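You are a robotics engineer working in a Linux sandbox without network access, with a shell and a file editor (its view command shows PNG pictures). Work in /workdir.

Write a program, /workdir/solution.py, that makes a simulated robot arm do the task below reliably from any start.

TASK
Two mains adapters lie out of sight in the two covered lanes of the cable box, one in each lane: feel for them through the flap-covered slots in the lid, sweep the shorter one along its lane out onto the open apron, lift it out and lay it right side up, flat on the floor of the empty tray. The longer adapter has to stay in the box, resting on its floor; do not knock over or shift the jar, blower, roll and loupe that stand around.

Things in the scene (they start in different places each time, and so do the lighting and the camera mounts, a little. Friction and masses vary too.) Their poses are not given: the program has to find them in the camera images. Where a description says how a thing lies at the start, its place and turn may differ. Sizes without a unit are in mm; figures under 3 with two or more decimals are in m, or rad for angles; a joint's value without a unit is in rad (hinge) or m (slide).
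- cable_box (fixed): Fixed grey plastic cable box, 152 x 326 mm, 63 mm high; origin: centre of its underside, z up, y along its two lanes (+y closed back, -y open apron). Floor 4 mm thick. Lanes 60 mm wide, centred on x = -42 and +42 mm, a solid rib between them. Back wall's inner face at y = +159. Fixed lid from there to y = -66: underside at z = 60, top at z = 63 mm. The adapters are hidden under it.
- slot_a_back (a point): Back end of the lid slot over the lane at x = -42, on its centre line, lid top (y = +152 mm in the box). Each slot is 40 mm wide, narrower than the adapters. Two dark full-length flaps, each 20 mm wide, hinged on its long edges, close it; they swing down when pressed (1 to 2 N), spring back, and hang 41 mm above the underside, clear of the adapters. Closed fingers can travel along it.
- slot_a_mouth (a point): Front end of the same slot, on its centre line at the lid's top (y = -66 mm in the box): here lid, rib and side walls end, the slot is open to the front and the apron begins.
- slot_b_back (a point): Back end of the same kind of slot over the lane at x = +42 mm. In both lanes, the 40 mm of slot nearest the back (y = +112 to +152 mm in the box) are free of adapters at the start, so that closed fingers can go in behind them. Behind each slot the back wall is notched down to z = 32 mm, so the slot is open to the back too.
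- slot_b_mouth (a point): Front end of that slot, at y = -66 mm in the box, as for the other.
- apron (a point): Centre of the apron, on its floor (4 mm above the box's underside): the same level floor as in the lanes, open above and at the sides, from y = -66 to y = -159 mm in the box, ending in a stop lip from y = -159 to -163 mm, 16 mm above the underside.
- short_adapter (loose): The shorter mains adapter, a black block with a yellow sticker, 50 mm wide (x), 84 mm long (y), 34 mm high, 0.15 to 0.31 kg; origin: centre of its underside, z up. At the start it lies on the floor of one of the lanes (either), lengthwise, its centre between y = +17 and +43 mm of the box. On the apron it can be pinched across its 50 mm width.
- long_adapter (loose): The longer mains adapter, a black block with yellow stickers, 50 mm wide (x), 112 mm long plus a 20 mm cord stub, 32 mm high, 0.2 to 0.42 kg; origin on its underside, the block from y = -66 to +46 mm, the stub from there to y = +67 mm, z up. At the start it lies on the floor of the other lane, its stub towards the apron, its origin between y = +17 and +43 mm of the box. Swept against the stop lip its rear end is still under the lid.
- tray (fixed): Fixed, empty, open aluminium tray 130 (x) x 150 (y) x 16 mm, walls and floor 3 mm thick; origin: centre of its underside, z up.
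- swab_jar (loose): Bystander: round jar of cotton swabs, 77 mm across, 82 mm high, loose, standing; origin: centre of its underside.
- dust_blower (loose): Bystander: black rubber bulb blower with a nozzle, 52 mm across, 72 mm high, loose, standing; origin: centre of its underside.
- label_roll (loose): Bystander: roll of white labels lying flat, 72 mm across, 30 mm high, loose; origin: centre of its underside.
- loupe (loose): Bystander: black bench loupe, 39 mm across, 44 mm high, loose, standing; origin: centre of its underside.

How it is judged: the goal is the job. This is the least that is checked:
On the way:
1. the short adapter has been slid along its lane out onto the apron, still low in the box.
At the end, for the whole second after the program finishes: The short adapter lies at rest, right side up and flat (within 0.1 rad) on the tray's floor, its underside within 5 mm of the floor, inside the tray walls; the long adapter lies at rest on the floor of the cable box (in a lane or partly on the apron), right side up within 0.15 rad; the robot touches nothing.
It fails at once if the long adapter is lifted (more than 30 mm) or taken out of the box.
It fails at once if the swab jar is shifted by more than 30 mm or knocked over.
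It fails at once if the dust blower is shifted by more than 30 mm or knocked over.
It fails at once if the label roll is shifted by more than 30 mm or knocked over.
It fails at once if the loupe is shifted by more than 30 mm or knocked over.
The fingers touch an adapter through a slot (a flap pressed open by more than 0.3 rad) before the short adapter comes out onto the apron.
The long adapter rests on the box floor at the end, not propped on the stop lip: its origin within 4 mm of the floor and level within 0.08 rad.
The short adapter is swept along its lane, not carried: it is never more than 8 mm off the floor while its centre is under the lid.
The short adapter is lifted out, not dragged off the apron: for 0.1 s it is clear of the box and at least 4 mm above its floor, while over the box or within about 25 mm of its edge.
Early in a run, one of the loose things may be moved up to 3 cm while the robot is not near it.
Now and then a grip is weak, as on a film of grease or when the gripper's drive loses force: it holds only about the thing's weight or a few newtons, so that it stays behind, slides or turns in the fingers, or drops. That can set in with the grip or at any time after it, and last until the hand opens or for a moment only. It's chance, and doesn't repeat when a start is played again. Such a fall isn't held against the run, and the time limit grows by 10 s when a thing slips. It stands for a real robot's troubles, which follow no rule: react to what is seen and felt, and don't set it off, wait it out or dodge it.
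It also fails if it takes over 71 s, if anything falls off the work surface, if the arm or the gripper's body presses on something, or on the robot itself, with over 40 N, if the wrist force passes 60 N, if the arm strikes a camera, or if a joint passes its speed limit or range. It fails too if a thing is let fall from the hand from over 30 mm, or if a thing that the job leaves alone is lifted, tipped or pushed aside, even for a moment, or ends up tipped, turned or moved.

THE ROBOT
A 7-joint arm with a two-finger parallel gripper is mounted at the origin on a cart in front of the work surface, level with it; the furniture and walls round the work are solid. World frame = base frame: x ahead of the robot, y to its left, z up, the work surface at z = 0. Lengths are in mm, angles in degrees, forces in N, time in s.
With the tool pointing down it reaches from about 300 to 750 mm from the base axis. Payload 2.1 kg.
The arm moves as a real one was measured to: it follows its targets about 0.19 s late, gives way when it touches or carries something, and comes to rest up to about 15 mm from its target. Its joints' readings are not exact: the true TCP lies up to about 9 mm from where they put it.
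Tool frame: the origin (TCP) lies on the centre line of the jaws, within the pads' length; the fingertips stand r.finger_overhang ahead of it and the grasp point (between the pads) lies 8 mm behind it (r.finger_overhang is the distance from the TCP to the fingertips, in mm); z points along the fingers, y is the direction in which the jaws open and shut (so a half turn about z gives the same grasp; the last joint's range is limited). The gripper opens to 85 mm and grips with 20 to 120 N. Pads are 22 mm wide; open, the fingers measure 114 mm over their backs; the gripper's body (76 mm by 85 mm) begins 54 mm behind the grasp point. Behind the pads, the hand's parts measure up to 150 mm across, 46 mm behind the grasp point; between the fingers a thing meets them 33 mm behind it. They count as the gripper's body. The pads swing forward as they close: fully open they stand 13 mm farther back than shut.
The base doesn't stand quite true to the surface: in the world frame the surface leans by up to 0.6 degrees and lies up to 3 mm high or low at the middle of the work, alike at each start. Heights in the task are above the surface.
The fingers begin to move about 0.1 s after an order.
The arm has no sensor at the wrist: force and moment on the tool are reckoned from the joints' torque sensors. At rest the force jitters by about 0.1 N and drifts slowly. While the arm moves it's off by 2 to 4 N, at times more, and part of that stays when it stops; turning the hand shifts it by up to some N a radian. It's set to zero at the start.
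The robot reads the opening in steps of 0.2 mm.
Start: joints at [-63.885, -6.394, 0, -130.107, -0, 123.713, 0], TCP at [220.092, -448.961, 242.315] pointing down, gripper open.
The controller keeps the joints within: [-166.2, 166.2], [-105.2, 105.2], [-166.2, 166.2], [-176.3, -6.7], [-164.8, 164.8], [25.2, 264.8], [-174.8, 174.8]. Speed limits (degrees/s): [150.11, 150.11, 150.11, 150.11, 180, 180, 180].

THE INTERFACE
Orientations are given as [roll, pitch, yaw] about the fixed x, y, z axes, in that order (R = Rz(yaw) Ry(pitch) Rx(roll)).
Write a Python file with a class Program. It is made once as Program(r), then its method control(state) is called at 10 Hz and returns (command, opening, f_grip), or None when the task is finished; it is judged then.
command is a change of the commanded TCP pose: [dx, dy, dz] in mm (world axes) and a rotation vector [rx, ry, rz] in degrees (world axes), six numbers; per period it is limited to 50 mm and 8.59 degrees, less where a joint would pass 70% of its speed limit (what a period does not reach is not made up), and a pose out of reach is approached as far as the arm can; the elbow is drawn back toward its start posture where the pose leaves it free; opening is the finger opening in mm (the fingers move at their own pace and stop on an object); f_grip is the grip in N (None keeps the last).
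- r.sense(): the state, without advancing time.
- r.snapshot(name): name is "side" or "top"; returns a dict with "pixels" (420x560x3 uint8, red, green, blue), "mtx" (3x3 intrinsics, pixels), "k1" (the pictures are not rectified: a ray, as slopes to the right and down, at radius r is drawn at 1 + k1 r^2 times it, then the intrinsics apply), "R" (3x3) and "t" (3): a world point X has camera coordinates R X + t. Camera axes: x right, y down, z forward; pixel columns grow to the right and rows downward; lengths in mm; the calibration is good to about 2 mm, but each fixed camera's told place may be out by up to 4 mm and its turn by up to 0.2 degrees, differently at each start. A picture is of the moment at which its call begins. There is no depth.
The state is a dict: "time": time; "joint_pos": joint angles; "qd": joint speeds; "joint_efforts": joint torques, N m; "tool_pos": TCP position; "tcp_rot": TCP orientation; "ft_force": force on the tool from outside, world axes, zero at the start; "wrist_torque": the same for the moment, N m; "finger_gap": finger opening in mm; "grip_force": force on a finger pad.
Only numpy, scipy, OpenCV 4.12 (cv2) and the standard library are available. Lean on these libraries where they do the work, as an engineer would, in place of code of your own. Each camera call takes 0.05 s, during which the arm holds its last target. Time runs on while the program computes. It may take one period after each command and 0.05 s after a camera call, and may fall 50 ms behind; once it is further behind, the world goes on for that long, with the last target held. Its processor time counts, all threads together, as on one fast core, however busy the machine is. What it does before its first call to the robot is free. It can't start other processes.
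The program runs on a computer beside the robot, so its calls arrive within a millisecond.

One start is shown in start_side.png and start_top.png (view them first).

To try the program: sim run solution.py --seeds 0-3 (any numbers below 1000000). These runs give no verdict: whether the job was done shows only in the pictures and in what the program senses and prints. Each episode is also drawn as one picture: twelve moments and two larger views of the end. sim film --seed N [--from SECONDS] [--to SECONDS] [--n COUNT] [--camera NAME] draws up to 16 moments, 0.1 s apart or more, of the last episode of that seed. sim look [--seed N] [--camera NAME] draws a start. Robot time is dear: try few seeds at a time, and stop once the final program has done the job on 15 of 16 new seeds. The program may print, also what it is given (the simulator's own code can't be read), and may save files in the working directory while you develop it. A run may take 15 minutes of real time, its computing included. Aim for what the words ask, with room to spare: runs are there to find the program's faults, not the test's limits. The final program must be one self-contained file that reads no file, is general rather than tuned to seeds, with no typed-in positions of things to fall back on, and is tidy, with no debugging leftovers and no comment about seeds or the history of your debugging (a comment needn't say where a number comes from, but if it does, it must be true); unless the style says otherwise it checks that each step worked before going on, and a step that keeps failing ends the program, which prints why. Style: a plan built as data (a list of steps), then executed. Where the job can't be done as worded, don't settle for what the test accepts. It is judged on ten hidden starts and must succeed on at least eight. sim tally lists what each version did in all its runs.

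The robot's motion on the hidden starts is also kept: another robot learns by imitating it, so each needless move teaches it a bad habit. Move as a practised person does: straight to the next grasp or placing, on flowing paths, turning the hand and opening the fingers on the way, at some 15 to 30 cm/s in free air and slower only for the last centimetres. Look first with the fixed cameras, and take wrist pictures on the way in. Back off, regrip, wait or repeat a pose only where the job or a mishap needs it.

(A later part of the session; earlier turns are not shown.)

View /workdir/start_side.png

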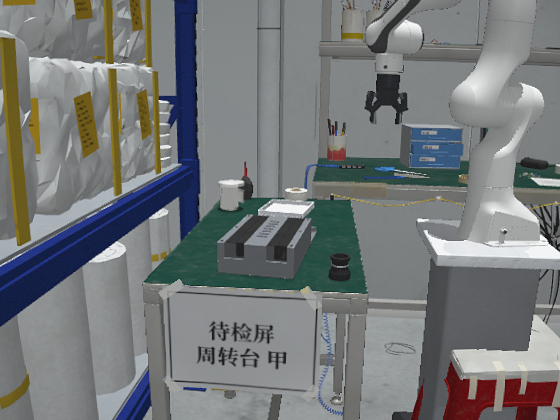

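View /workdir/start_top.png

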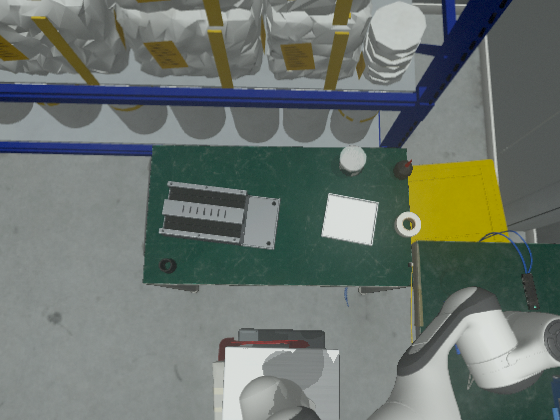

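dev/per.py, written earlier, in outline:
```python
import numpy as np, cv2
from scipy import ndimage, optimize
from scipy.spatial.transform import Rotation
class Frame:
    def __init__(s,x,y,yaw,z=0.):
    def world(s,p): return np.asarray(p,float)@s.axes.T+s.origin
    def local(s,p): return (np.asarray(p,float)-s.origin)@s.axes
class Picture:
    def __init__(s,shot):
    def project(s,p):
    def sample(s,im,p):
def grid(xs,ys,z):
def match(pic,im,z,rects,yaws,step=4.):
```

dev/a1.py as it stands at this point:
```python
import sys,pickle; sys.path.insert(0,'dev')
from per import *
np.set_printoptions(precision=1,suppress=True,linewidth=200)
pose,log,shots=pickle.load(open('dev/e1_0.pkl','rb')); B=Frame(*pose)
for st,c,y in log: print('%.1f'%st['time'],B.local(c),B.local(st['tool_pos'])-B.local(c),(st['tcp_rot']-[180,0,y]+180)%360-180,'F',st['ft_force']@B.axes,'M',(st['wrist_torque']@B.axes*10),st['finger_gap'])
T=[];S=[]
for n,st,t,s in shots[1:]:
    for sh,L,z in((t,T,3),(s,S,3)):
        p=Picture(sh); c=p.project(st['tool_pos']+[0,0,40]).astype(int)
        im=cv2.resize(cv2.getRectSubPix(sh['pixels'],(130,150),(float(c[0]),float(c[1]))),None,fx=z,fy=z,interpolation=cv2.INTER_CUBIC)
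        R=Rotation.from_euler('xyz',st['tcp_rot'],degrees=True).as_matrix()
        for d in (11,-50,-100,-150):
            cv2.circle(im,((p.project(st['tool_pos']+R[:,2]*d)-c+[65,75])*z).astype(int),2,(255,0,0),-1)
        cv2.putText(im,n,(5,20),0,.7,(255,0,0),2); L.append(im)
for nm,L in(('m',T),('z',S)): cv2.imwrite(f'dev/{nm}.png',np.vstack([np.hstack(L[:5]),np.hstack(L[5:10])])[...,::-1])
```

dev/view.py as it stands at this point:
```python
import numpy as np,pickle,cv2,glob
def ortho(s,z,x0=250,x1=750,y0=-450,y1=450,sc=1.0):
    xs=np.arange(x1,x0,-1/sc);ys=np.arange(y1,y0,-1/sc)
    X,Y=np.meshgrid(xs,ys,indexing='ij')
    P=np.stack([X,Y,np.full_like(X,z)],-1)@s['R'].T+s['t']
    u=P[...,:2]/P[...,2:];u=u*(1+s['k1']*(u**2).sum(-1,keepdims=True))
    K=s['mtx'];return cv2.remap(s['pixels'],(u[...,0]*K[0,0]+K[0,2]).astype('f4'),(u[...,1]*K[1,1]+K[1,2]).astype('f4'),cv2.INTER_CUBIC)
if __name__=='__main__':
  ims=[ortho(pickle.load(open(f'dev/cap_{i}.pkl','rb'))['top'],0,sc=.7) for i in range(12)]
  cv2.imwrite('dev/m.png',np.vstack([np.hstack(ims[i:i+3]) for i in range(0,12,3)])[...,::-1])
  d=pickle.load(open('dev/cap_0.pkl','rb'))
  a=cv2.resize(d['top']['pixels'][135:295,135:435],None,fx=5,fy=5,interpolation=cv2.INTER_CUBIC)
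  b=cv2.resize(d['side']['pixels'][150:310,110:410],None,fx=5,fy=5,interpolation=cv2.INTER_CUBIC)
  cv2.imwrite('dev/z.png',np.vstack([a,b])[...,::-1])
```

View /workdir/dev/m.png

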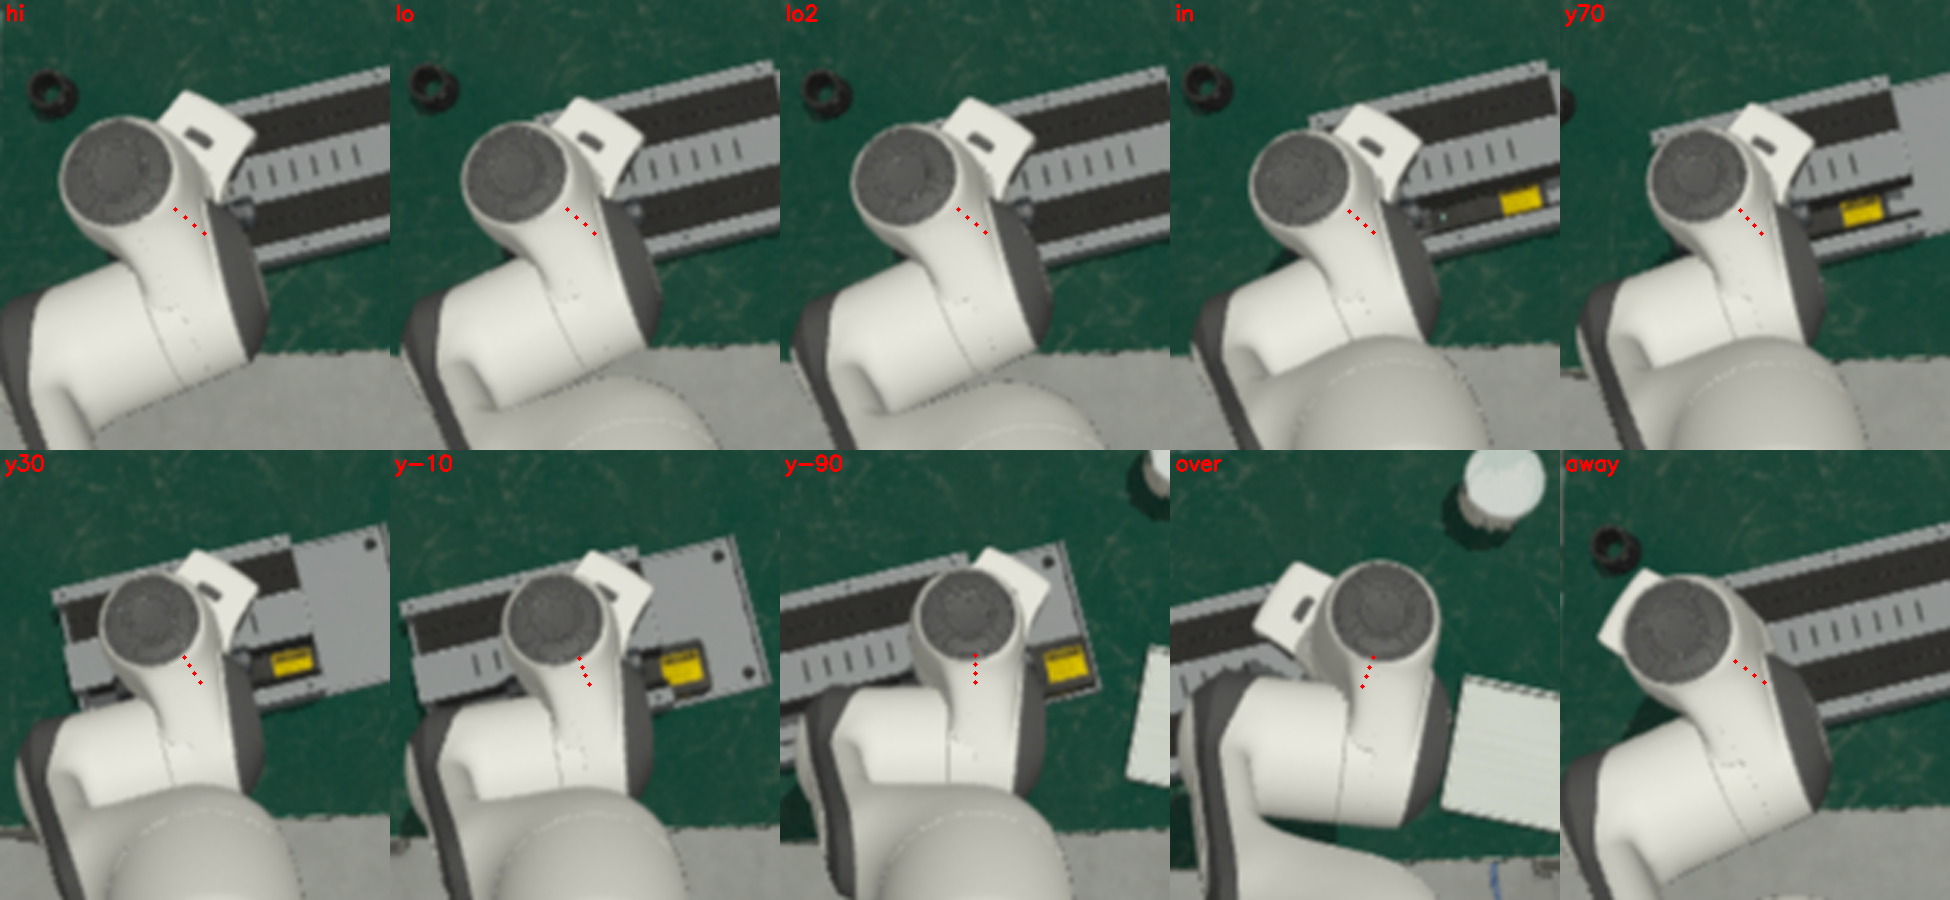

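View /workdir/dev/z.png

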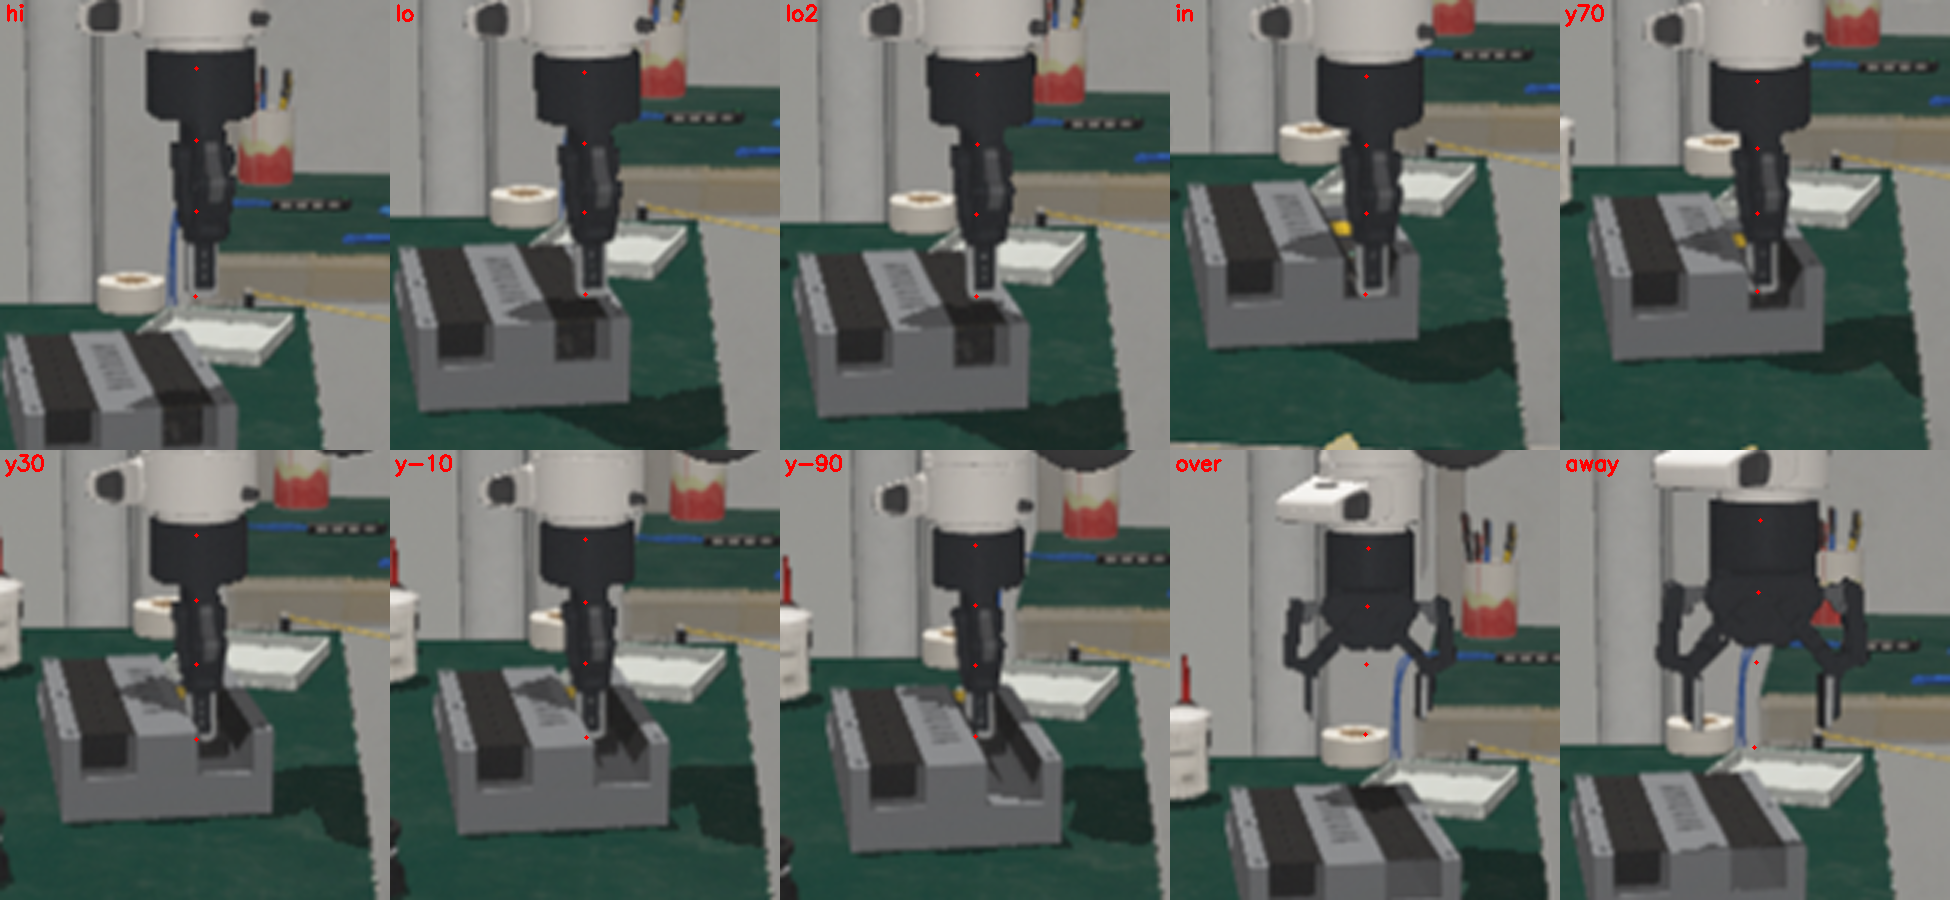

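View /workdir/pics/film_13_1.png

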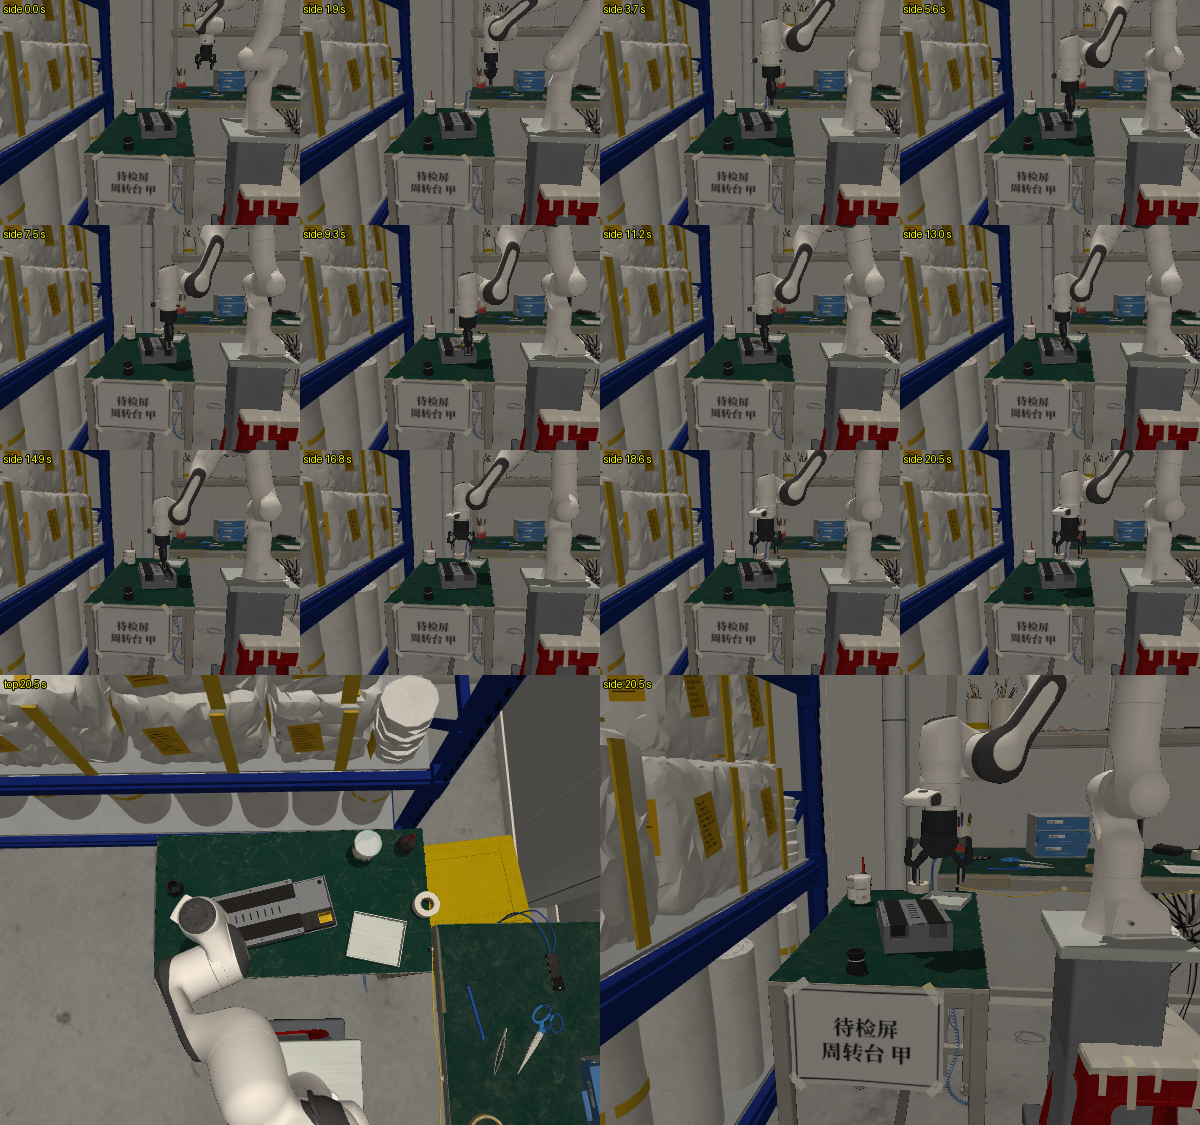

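```bash
cd /workdir; cat > dev/a2.py <<'E'
import sys,pickle; sys.path.insert(0,'dev')
from per import *
pose,log,shots=pickle.load(open('dev/e1_0.pkl','rb')); B=Frame(*pose)
L=[]
for n,st,t,s in shots:
  if n in('in','y70','y30','y-10','y-90','away'):
    p=Picture(t); g=B.world(grid(np.arange(20,-90,-1/2.5),np.arange(170,-190,-1/2.5),37))
    im=(255*(p.sample(p.rgb,g)/255)**.6).astype('u1')
    for y in range(-160,170,20): cv2.line(im,(int((170-y)*2.5),0),(int((170-y)*2.5),15),(255,0,0)); cv2.putText(im,str(y),(int((170-y)*2.5)-10,28),0,.4,(255,0,0))
    cv2.putText(im,n+' %.1f'%B.local(st['tool_pos'])[1],(5,60),0,.7,(255,0,0),2);L.append(im)
cv2.imwrite('dev/m.png',np.hstack([np.vstack(L[:3]),np.vstack(L[3:])])[...,::-1])
E
python3 dev/a2.py; sim film --seed 1 --from 12.6 --to 15.8 --n 9 --camera side
```

View /workdir/dev/m.png

```text
picture: /workdir/pics/part_0_1.png
```

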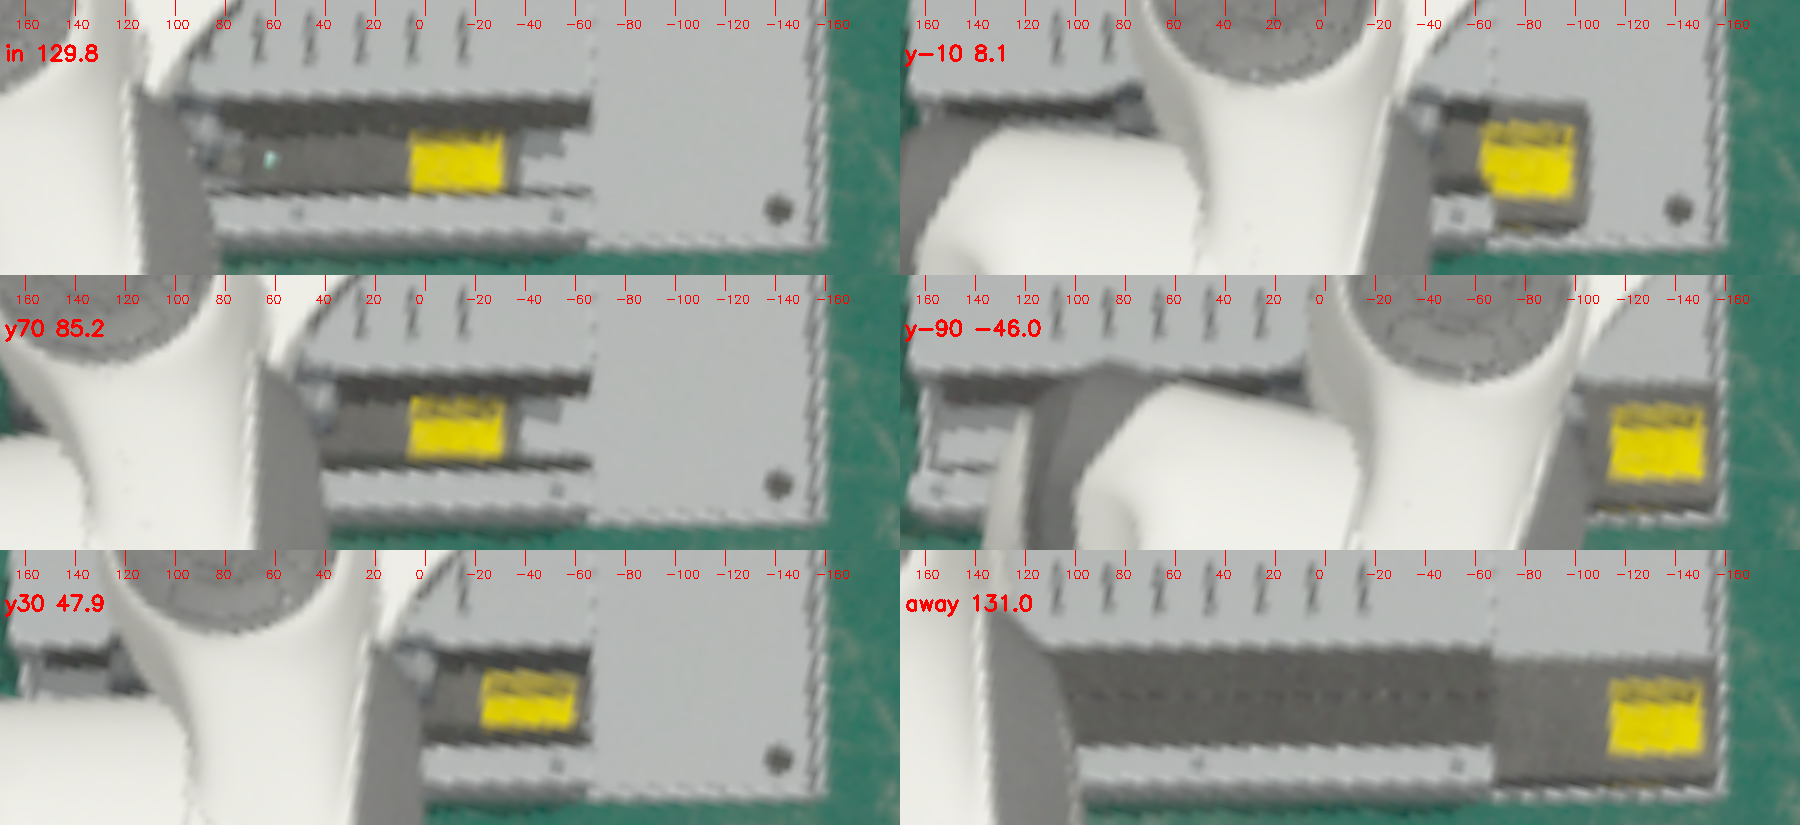

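```bash
cd /workdir; cat > dev/a3.py <<'E'
import sys,pickle; sys.path.insert(0,'dev')
from per import *
pose,log,shots=pickle.load(open('dev/e1_0.pkl','rb')); B=Frame(*pose)
L=[]
for n,st,t,s in shots:
  if n in('hi','y30','away'):
    p=Picture(s); T=st['tool_pos']
    u=np.cross([0,0,1],T-p.eye);u/=-np.linalg.norm(u)
    a,h=np.meshgrid(np.arange(-100,100,.5),np.arange(420,-30,-.5))
    im=p.sample(p.rgb,T+a[...,None]*u+h[...,None]*[0,0,1]).astype('u1')
    for y in range(-20,420,20): cv2.line(im,(0,(420-y)*2),(15,(420-y)*2),(255,0,0)); cv2.putText(im,str(y),(18,(420-y)*2+4),0,.4,(255,0,0))
    L.append(im)
n,st,t,s=shots[4]
c=Picture(t).project(B.world([-42,60,37])).astype(int)
z=cv2.resize(t['pixels'][c[1]-15:c[1]+15,c[0]-25:c[0]+25],(700,420),interpolation=cv2.INTER_CUBIC)
n,st,t,s=shots[-1]
c=Picture(s).project(B.world([-42,60,37])).astype(int)
z2=cv2.resize(s['pixels'][c[1]-34:c[1]+34,c[0]-50:c[0]+50],(700,480),interpolation=cv2.INTER_CUBIC)
L.append((255*(np.vstack([z,z2])/255)**.6).astype('u1'))
cv2.imwrite('dev/m.png',np.hstack(L)[...,::-1])
E
python3 dev/a3.py
```

View /workdir/dev/m.png

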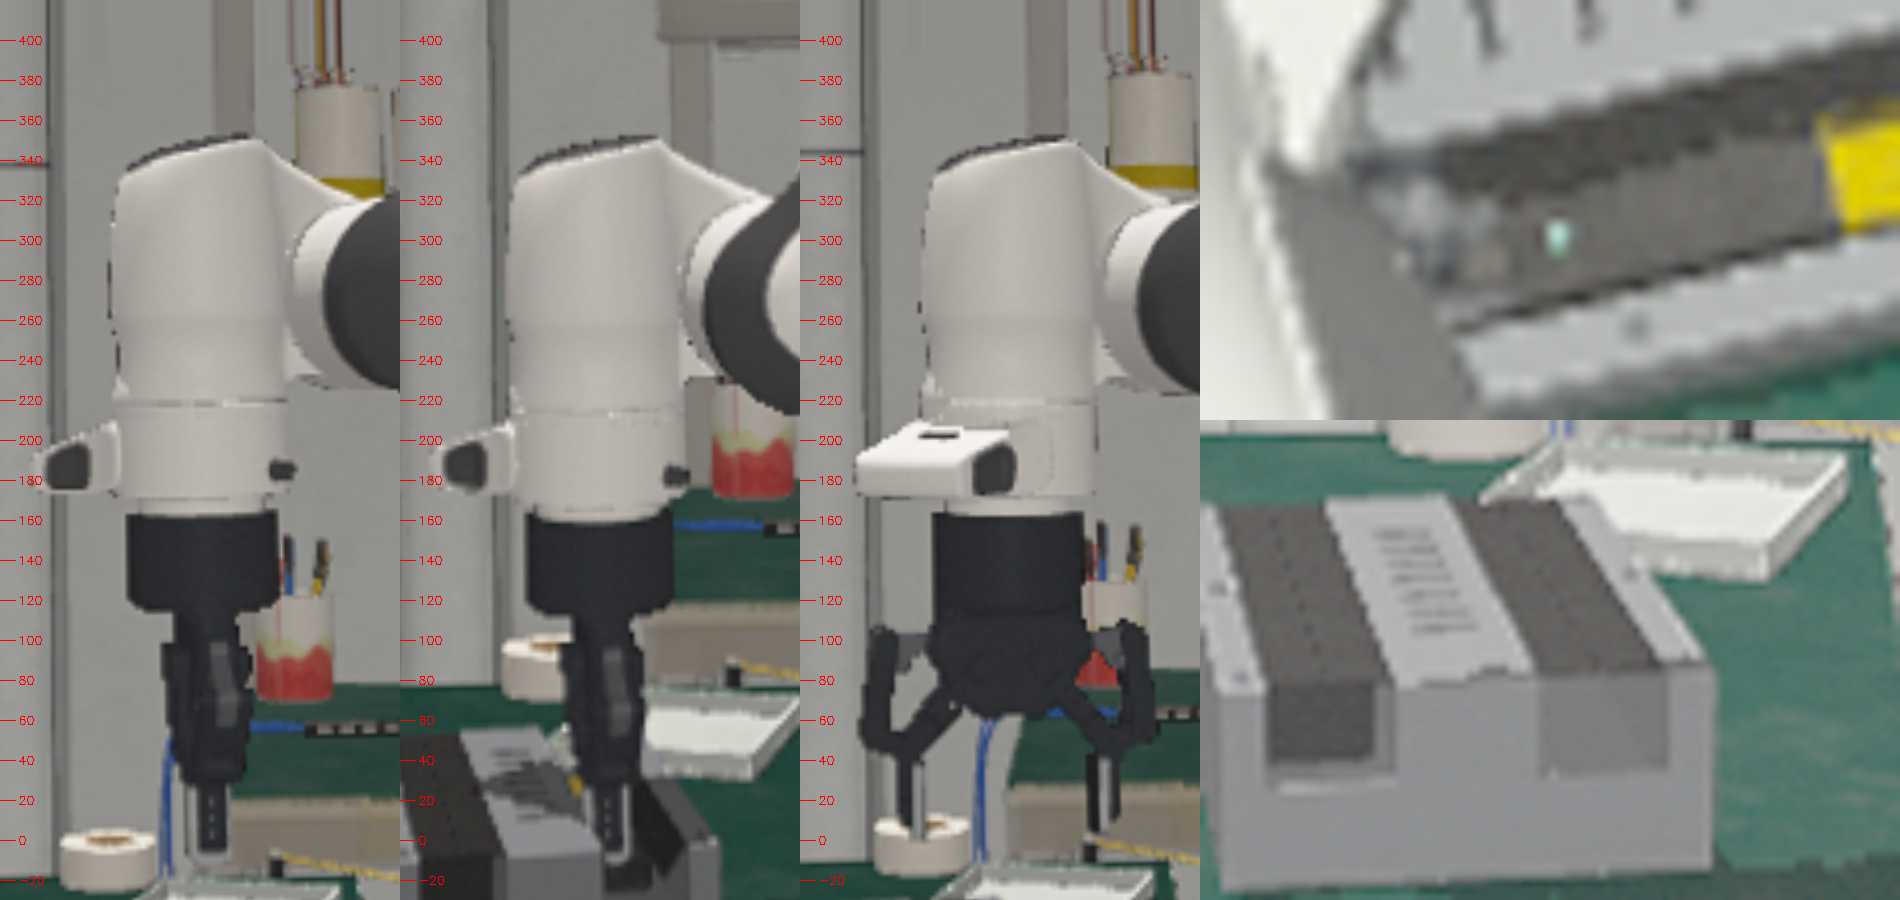

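```bash
cd /workdir; cat > dev/core.py <<'E'
from collections import deque, namedtuple
import itertools

import cv2
import numpy as np
from scipy import optimize
from scipy.spatial.transform import Rotation

cv2.setNumThreads(1)

DT = 0.1
UP = np.array([0.0, 0.0, 1.0])
LID_Z = 63.0
BACK_Y, MOUTH_Y, LIP_Y = 163.0, -66.0, -159.0

class Frame:
    """An upright pose on the work surface."""

    def __init__(self, x, y, yaw, z=0.0):
        self.origin, self.yaw = np.array([x, y, z], float), float(yaw)
        c, s = np.cos(np.radians(yaw)), np.sin(np.radians(yaw))
        self.axes = np.array([[c, -s, 0], [s, c, 0], [0, 0, 1]])

    def world(self, p):
        return np.asarray(p, float) @ self.axes.T + self.origin

    def local(self, p):
        return (np.asarray(p, float) - self.origin) @ self.axes


def grid(xs, ys, z):
    x, y = np.meshgrid(xs, ys, indexing="ij")
    return np.stack([x, y, np.full(x.shape, float(z))], -1)


class Picture:
    """A camera picture that can be read at world points."""

    def __init__(self, shot):
        self.mtx, self.k1, self.R, self.t = (shot[k] for k in ("mtx", "k1", "R", "t"))
        self.eye = -self.R.T @ self.t
        red, green, blue = cv2.split(shot["pixels"].astype(np.float32))
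        self.white = np.minimum(np.minimum(red, green), blue)
        self.value = np.maximum(np.maximum(red, green), blue)
        self.yellow = (np.minimum(red, green) - blue) / (self.value + 20)

    def project(self, points):
        c = np.asarray(points) @ self.R.T + self.t
        ray = c[..., :2] / c[..., 2:]
        ray = ray * (1 + self.k1 * (ray ** 2).sum(-1, keepdims=True))
        return ray * np.diag(self.mtx)[:2] + self.mtx[:2, 2]

    def sample(self, channel, points):
        uv = np.atleast_3d(self.project(points)).astype(np.float32) if False else self.project(points).astype(np.float32)
        return cv2.remap(channel, uv[..., 0], uv[..., 1], cv2.INTER_LINEAR, borderMode=cv2.BORDER_REPLICATE)


def match_rectangles(pic, channel, z, rectangles, yaws, step=4.0):
    """Best place and turn of a pattern of (x0, x1, y0, y1, level) rectangles at height z."""
    xs, ys = np.arange(150, 860, step), np.arange(-580, 580, step)
    plan = pic.sample(channel, grid(xs, ys, z))
    found = []
    for yaw in yaws:
        turn = Frame(0, 0, yaw)
        shapes = [turn.world([[a, c, 0], [b, c, 0], [b, d, 0], [a, d, 0]])[:, :2] / step
                  for a, b, c, d, _ in rectangles]
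        half = np.ceil(np.abs(np.vstack(shapes)).max(0)).astype(int)
        kernel = np.full(2 * half + 1, np.nan, np.float32)
        for shape, rectangle in zip(shapes, rectangles):
            corners = np.round((shape + half)[:, ::-1] * 16).astype(np.int32)
            cv2.fillConvexPoly(kernel, corners, rectangle[4], shift=4)
        kernel = np.nan_to_num(kernel - np.nanmean(kernel))
        scores = cv2.matchTemplate(plan, 2 * kernel / np.abs(kernel).sum(), cv2.TM_CCORR)
        _, score, _, (j, i) = cv2.minMaxLoc(scores)
        found.append((score, (xs[i + half[0]], ys[j + half[1]], yaw)))
    return max(found)


def edge(start, end, bright, count):
    """Pairs of points on the dark and on the bright side of a straight edge."""
    line = np.linspace(start, end, count)
    return np.stack([line - bright, line + bright], 1)


def fit_edges(pic, channel, place, starts):
    """Parameters for which place(parameters) gives the point pairs of most contrast."""
    def cost(parameters):
        levels = pic.sample(channel, place(parameters))
        return -np.mean(levels[:, 1] - levels[:, 0])

    start = np.array(min(starts, key=cost), float)
    simplex = np.vstack([start, start + np.eye(len(start))])
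    fit = optimize.minimize(cost, start, method="Nelder-Mead",
                            options=dict(initial_simplex=simplex, xatol=0.05, fatol=0.05, maxfev=200))
    return fit.x, -fit.fun


BOX_PATTERN = [(-90, 90, -175, 175, 0), (-76, 76, -163, 163, 1), (-62, -22, -66, 152, 0), (22, 62, -66, 152, 0)]
TRAY_PATTERN = [(-85, 85, -95, 95, 0), (-65, 65, -75, 75, 1)]
SLOT_EDGES = [edge((x, -55, LID_Z), (x, 145, LID_Z), np.array([side, 0, 0]), 25)
              for x, side in ((-62, -2), (-22, 2), (22, -2), (62, 2))]
BOX_FROM_ABOVE = np.vstack(SLOT_EDGES + [
    edge((-18, BACK_Y, LID_Z), (18, BACK_Y, LID_Z), np.array([0, -2, 0]), 14),
    edge((-65, -163, 16), (65, -163, 16), np.array([0, 2, 0]), 14)])
BOX_FROM_BEHIND = np.vstack(SLOT_EDGES + [
    edge((-70, BACK_Y, 0), (70, BACK_Y, 0), 2 * UP, 50),
    edge((-18, BACK_Y, LID_Z), (18, BACK_Y, LID_Z), 2 * UP, 15)])


def find_box(top):
    score, rough = match_rectangles(top, top.white, LID_Z, BOX_PATTERN, np.arange(-44, 45, 4))
    starts = rough + np.array(list(itertools.product((-3, 0, 3), (-4, -2, 0, 2, 4), (-2, -1, 0, 1, 2))))
    pose, contrast = fit_edges(top, top.white, lambda p: Frame(*p).world(BOX_FROM_ABOVE), starts)
    return Frame(*pose), score, contrast


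def across_and_up(pic, point):
    across = np.cross(point - pic.eye, UP)
    return np.array([across / np.linalg.norm(across), UP])


def side_camera_error(side, box):
    axes = across_and_up(side, box.world([0, 100, 0]))
    pairs = box.world(BOX_FROM_BEHIND)
    shift, contrast = fit_edges(side, side.white, lambda p: pairs + p @ axes,
                                np.array(list(itertools.product(range(-16, 17, 2), repeat=2))))
    return shift @ axes, contrast


def sight_hand(side, state):
    tcp = state["tool_pos"]
    axis = -Rotation.from_euler("xyz", state["tcp_rot"], degrees=True).as_matrix()[:, 2]
    axes = across_and_up(side, tcp)
    across, near = axes[0], np.cross(axes[0], UP)
    flanks = [edge(tcp + 122 * axis + 37.5 * s * across, tcp + 155 * axis + 37.5 * s * across, 2 * s * across, 12)
              for s in (-1, 1)]
    rim = tcp + 161 * axis + 35.5 * near
    pairs = np.vstack(flanks + [edge(rim - 18 * across, rim + 18 * across, 2 * UP, 12)])
    shift, contrast = fit_edges(side, np.minimum(side.value, 100), lambda p: pairs + p @ axes,
                                np.array(list(itertools.product(range(-18, 19, 2), repeat=2))))
    return shift @ axes, contrast


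def pointing_down(yaw):
    return Rotation.from_euler("xyz", [180, 0, yaw], degrees=True)


class Arm:
    SMOOTHING = 4
    LAG = 2
    GAIN = 0.22
    TURN_RATE = 75.0

    def __init__(self, state):
        self.state = state
        self.bias = np.zeros(3)
        self.opening, self.grip = 85.0, 40.0
        self.sent_pos = np.array(state["tool_pos"], float)
        self.sent_rot = self.rotation
        self.trim, self.rot_trim = np.zeros(3), np.zeros(3)
        self._restart(np.append(self.pos, state["tcp_rot"][2]))

    def _restart(self, pose):
        self.aims = deque([pose] * self.SMOOTHING, self.SMOOTHING)
        self.path = deque([pose] * (self.LAG + 1), self.LAG + 1)

    @property
    def pos(self):
        return self.state["tool_pos"] + self.bias

    @property
    def rotation(self):
        return Rotation.from_euler("xyz", self.state["tcp_rot"], degrees=True)

    @property
    def aim(self):
        return self.aims[-1][:3]

    @property
    def yaw(self):
        return self.aims[-1][3]

    def correct(self, bias):
        change = np.append(bias - self.bias, 0)
        self.path = deque([p + change for p in self.path], self.LAG + 1)
        self.bias = bias

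    def tick(self, aim):
        due = self.path[0]
        error = due[:3] - self.pos
        self.trim = np.clip(self.trim + self.GAIN * (error - np.clip(error, -0.3, 0.3)), -25, 25)
        twist = (pointing_down(due[3]) * self.rotation.inv()).as_rotvec(degrees=True)
        self.rot_trim = np.clip(self.rot_trim + 0.1 * twist, -3, 3)
        self.aims.append(aim)
        pose = np.mean(self.aims, 0)
        self.path.append(pose)
        shift = pose[:3] - self.bias + self.trim - self.sent_pos
        shift *= min(1, 49 / (np.linalg.norm(shift) + 1e-9))
        wanted = Rotation.from_rotvec(self.rot_trim, degrees=True) * pointing_down(pose[3])
        turn = (wanted * self.sent_rot.inv()).as_rotvec(degrees=True)
        self.sent_pos, self.sent_rot = self.sent_pos + shift, wanted
        return np.append(shift, turn), self.opening, self.grip

    def move(self, goal, speed, yaw=None, until=None):
        start, end = self.aims[-1], np.append(goal, self.yaw if yaw is None else yaw)
        seconds = max(np.linalg.norm((end - start)[:3]) / speed, abs(end[3] - start[3]) / self.TURN_RATE)
        for aim in np.linspace(start, end, max(1, round(seconds / DT)) + 1)[1:]:
            if until and until():
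                return True
            yield self.tick(aim)
        return False

    def wait(self, seconds, until=None):
        for _ in range(round(seconds / DT)):
            if until and until():
                return True
            yield self.tick(self.aims[-1])
        return False

    def halt(self, direction):
        self.trim = self.trim - direction * (self.trim @ direction)
        along = direction * ((self.pos - self.aim) @ direction)
        self._restart(np.append(self.aim + along, self.yaw))
E
cat > dev/a4.py <<'E'
import sys,pickle,time; sys.path.insert(0,'dev')
from core import *
np.set_printoptions(precision=1,suppress=True,linewidth=200)
ims=[]
for i in range(12):
    d=pickle.load(open(f'dev/cap_{i}.pkl','rb')); top,side=Picture(d['top']),Picture(d['side'])
    t=time.time(); B,s,c=find_box(top); e,c2=side_camera_error(side,B); h,c3=sight_hand(side,d['state'])
    print(i,B.origin,round(B.yaw,1),round(s),round(c),e,round(c2),h,round(c3),round(time.time()-t,2))
    c=side.project(B.world([0,60,40])).astype(int)
    im=cv2.resize(d['side']['pixels'][c[1]-40:c[1]+40,c[0]-60:c[0]+60],None,fx=5,fy=5,interpolation=cv2.INTER_CUBIC)
    for p in side.project(B.world(BOX_FROM_BEHIND.mean(1))+e): cv2.circle(im,((p-c+[60,40]+.5)*5-.5).round().astype(int),1,(255,0,0),-1)
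    ims.append(im)
cv2.imwrite('dev/m.png',np.vstack([np.hstack(ims[i:i+3]) for i in range(0,12,3)])[...,::-1])
pose,log,shots=pickle.load(open('dev/e1_0.pkl','rb'))
for n,st,t,s in shots: print(n,sight_hand(Picture(s),st))
E
python3 dev/a4.py
```

View /workdir/dev/m.png

```text
0 [556.5 200.5   0. ] 3.0 72 76 [-3.4 -0.7 -7.7] 58 [ 4.3 -0.3 -3.7] 56 0.06
1 [496.6  74.    0. ] 12.8 84 82 [2.  0.2 2. ] 66 [ 2.  -0.2  4.2] 56 0.06
2 [527.8 123.5   0. ] 2.4 98 100 [0.1 0.  1.1] 66 [ 1.2 -0.1  9. ] 45 0.06
3 [530.3 212.    0. ] -6.2 85 85 [ 5.   0.9 -4. ] 48 [ 7.  -0.6 -3.5] 46 0.06
4 [559.8 195.4   0. ] -11.8 84 92 [ 0.1  0.  -7.1] 54 [ 7.8 -0.7 -7.2] 67 0.06
5 [561.4 112.6   0. ] -6.3 97 94 [ 1.1  0.2 -1.7] 75 [ 4.1 -0.4  1.7] 58 0.06
6 [602.9 141.6   0. ] 2.7 80 76 [-1.2 -0.3 -2.2] 62 [-0.8  0.1  2.9] 53 0.06
7 [610.5  59.5   0. ] -9.9 77 77 [-0.3 -0.1 -1.6] 51 [ 4.6 -0.4  2.4] 35 0.06
8 [525.5 166.2   0. ] 1.6 104 103 [-0.7 -0.1  3.9] 73 [ 2.  -0.2  7.8] 42 0.05
9 [460.5 135.    0. ] 7.8 105 100 [-1.6 -0.1 -7.5] 80 [ 9.6 -0.9 -6.7] 33 0.06
10 [614.5 100.1   0. ] 4.9 73 74 [ 1.2  0.3 -4.8] 46 [ 5.2 -0.4 -1.8] 37 0.05
11 [507.9  66.1   0. ] -13.5 66 72 [12.2  1.9  0.8] 28 [11.8 -0.9  3.1] 55 0.05
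start (array([ 1.9, -0.2,  4.2]), np.float64(56.29855728149414))
hi (array([-3. , -0.1,  2.1]), np.float64(56.22772979736328))
lo (array([-2.4, -0.1,  4.4]), np.float64(53.03623962402344))
lo2 (array([-2.6, -0.1,  3.5]), np.float64(51.58151626586914))
in (array([-2.5, -0.1,  4.3]), np.float64(53.73234176635742))
y70 (array([-2.6, -0.2,  4.1]), np.float64(47.74221420288086))
y30 (array([-2.1, -0.1,  3.5]), np.float64(43.99785614013672))
y-10 (array([-1.4, -0.1,  3.3]), np.float64(45.97170639038086))
y-90 (array([-3. , -0.2,  3.2]), np.float64(56.62242126464844))
over (array([-1.4, -0.1,  3.4]), np.float64(55.61640167236328))
away (array([-3. , -0.2,  4. ]), np.float64(50.93953323364258))
```

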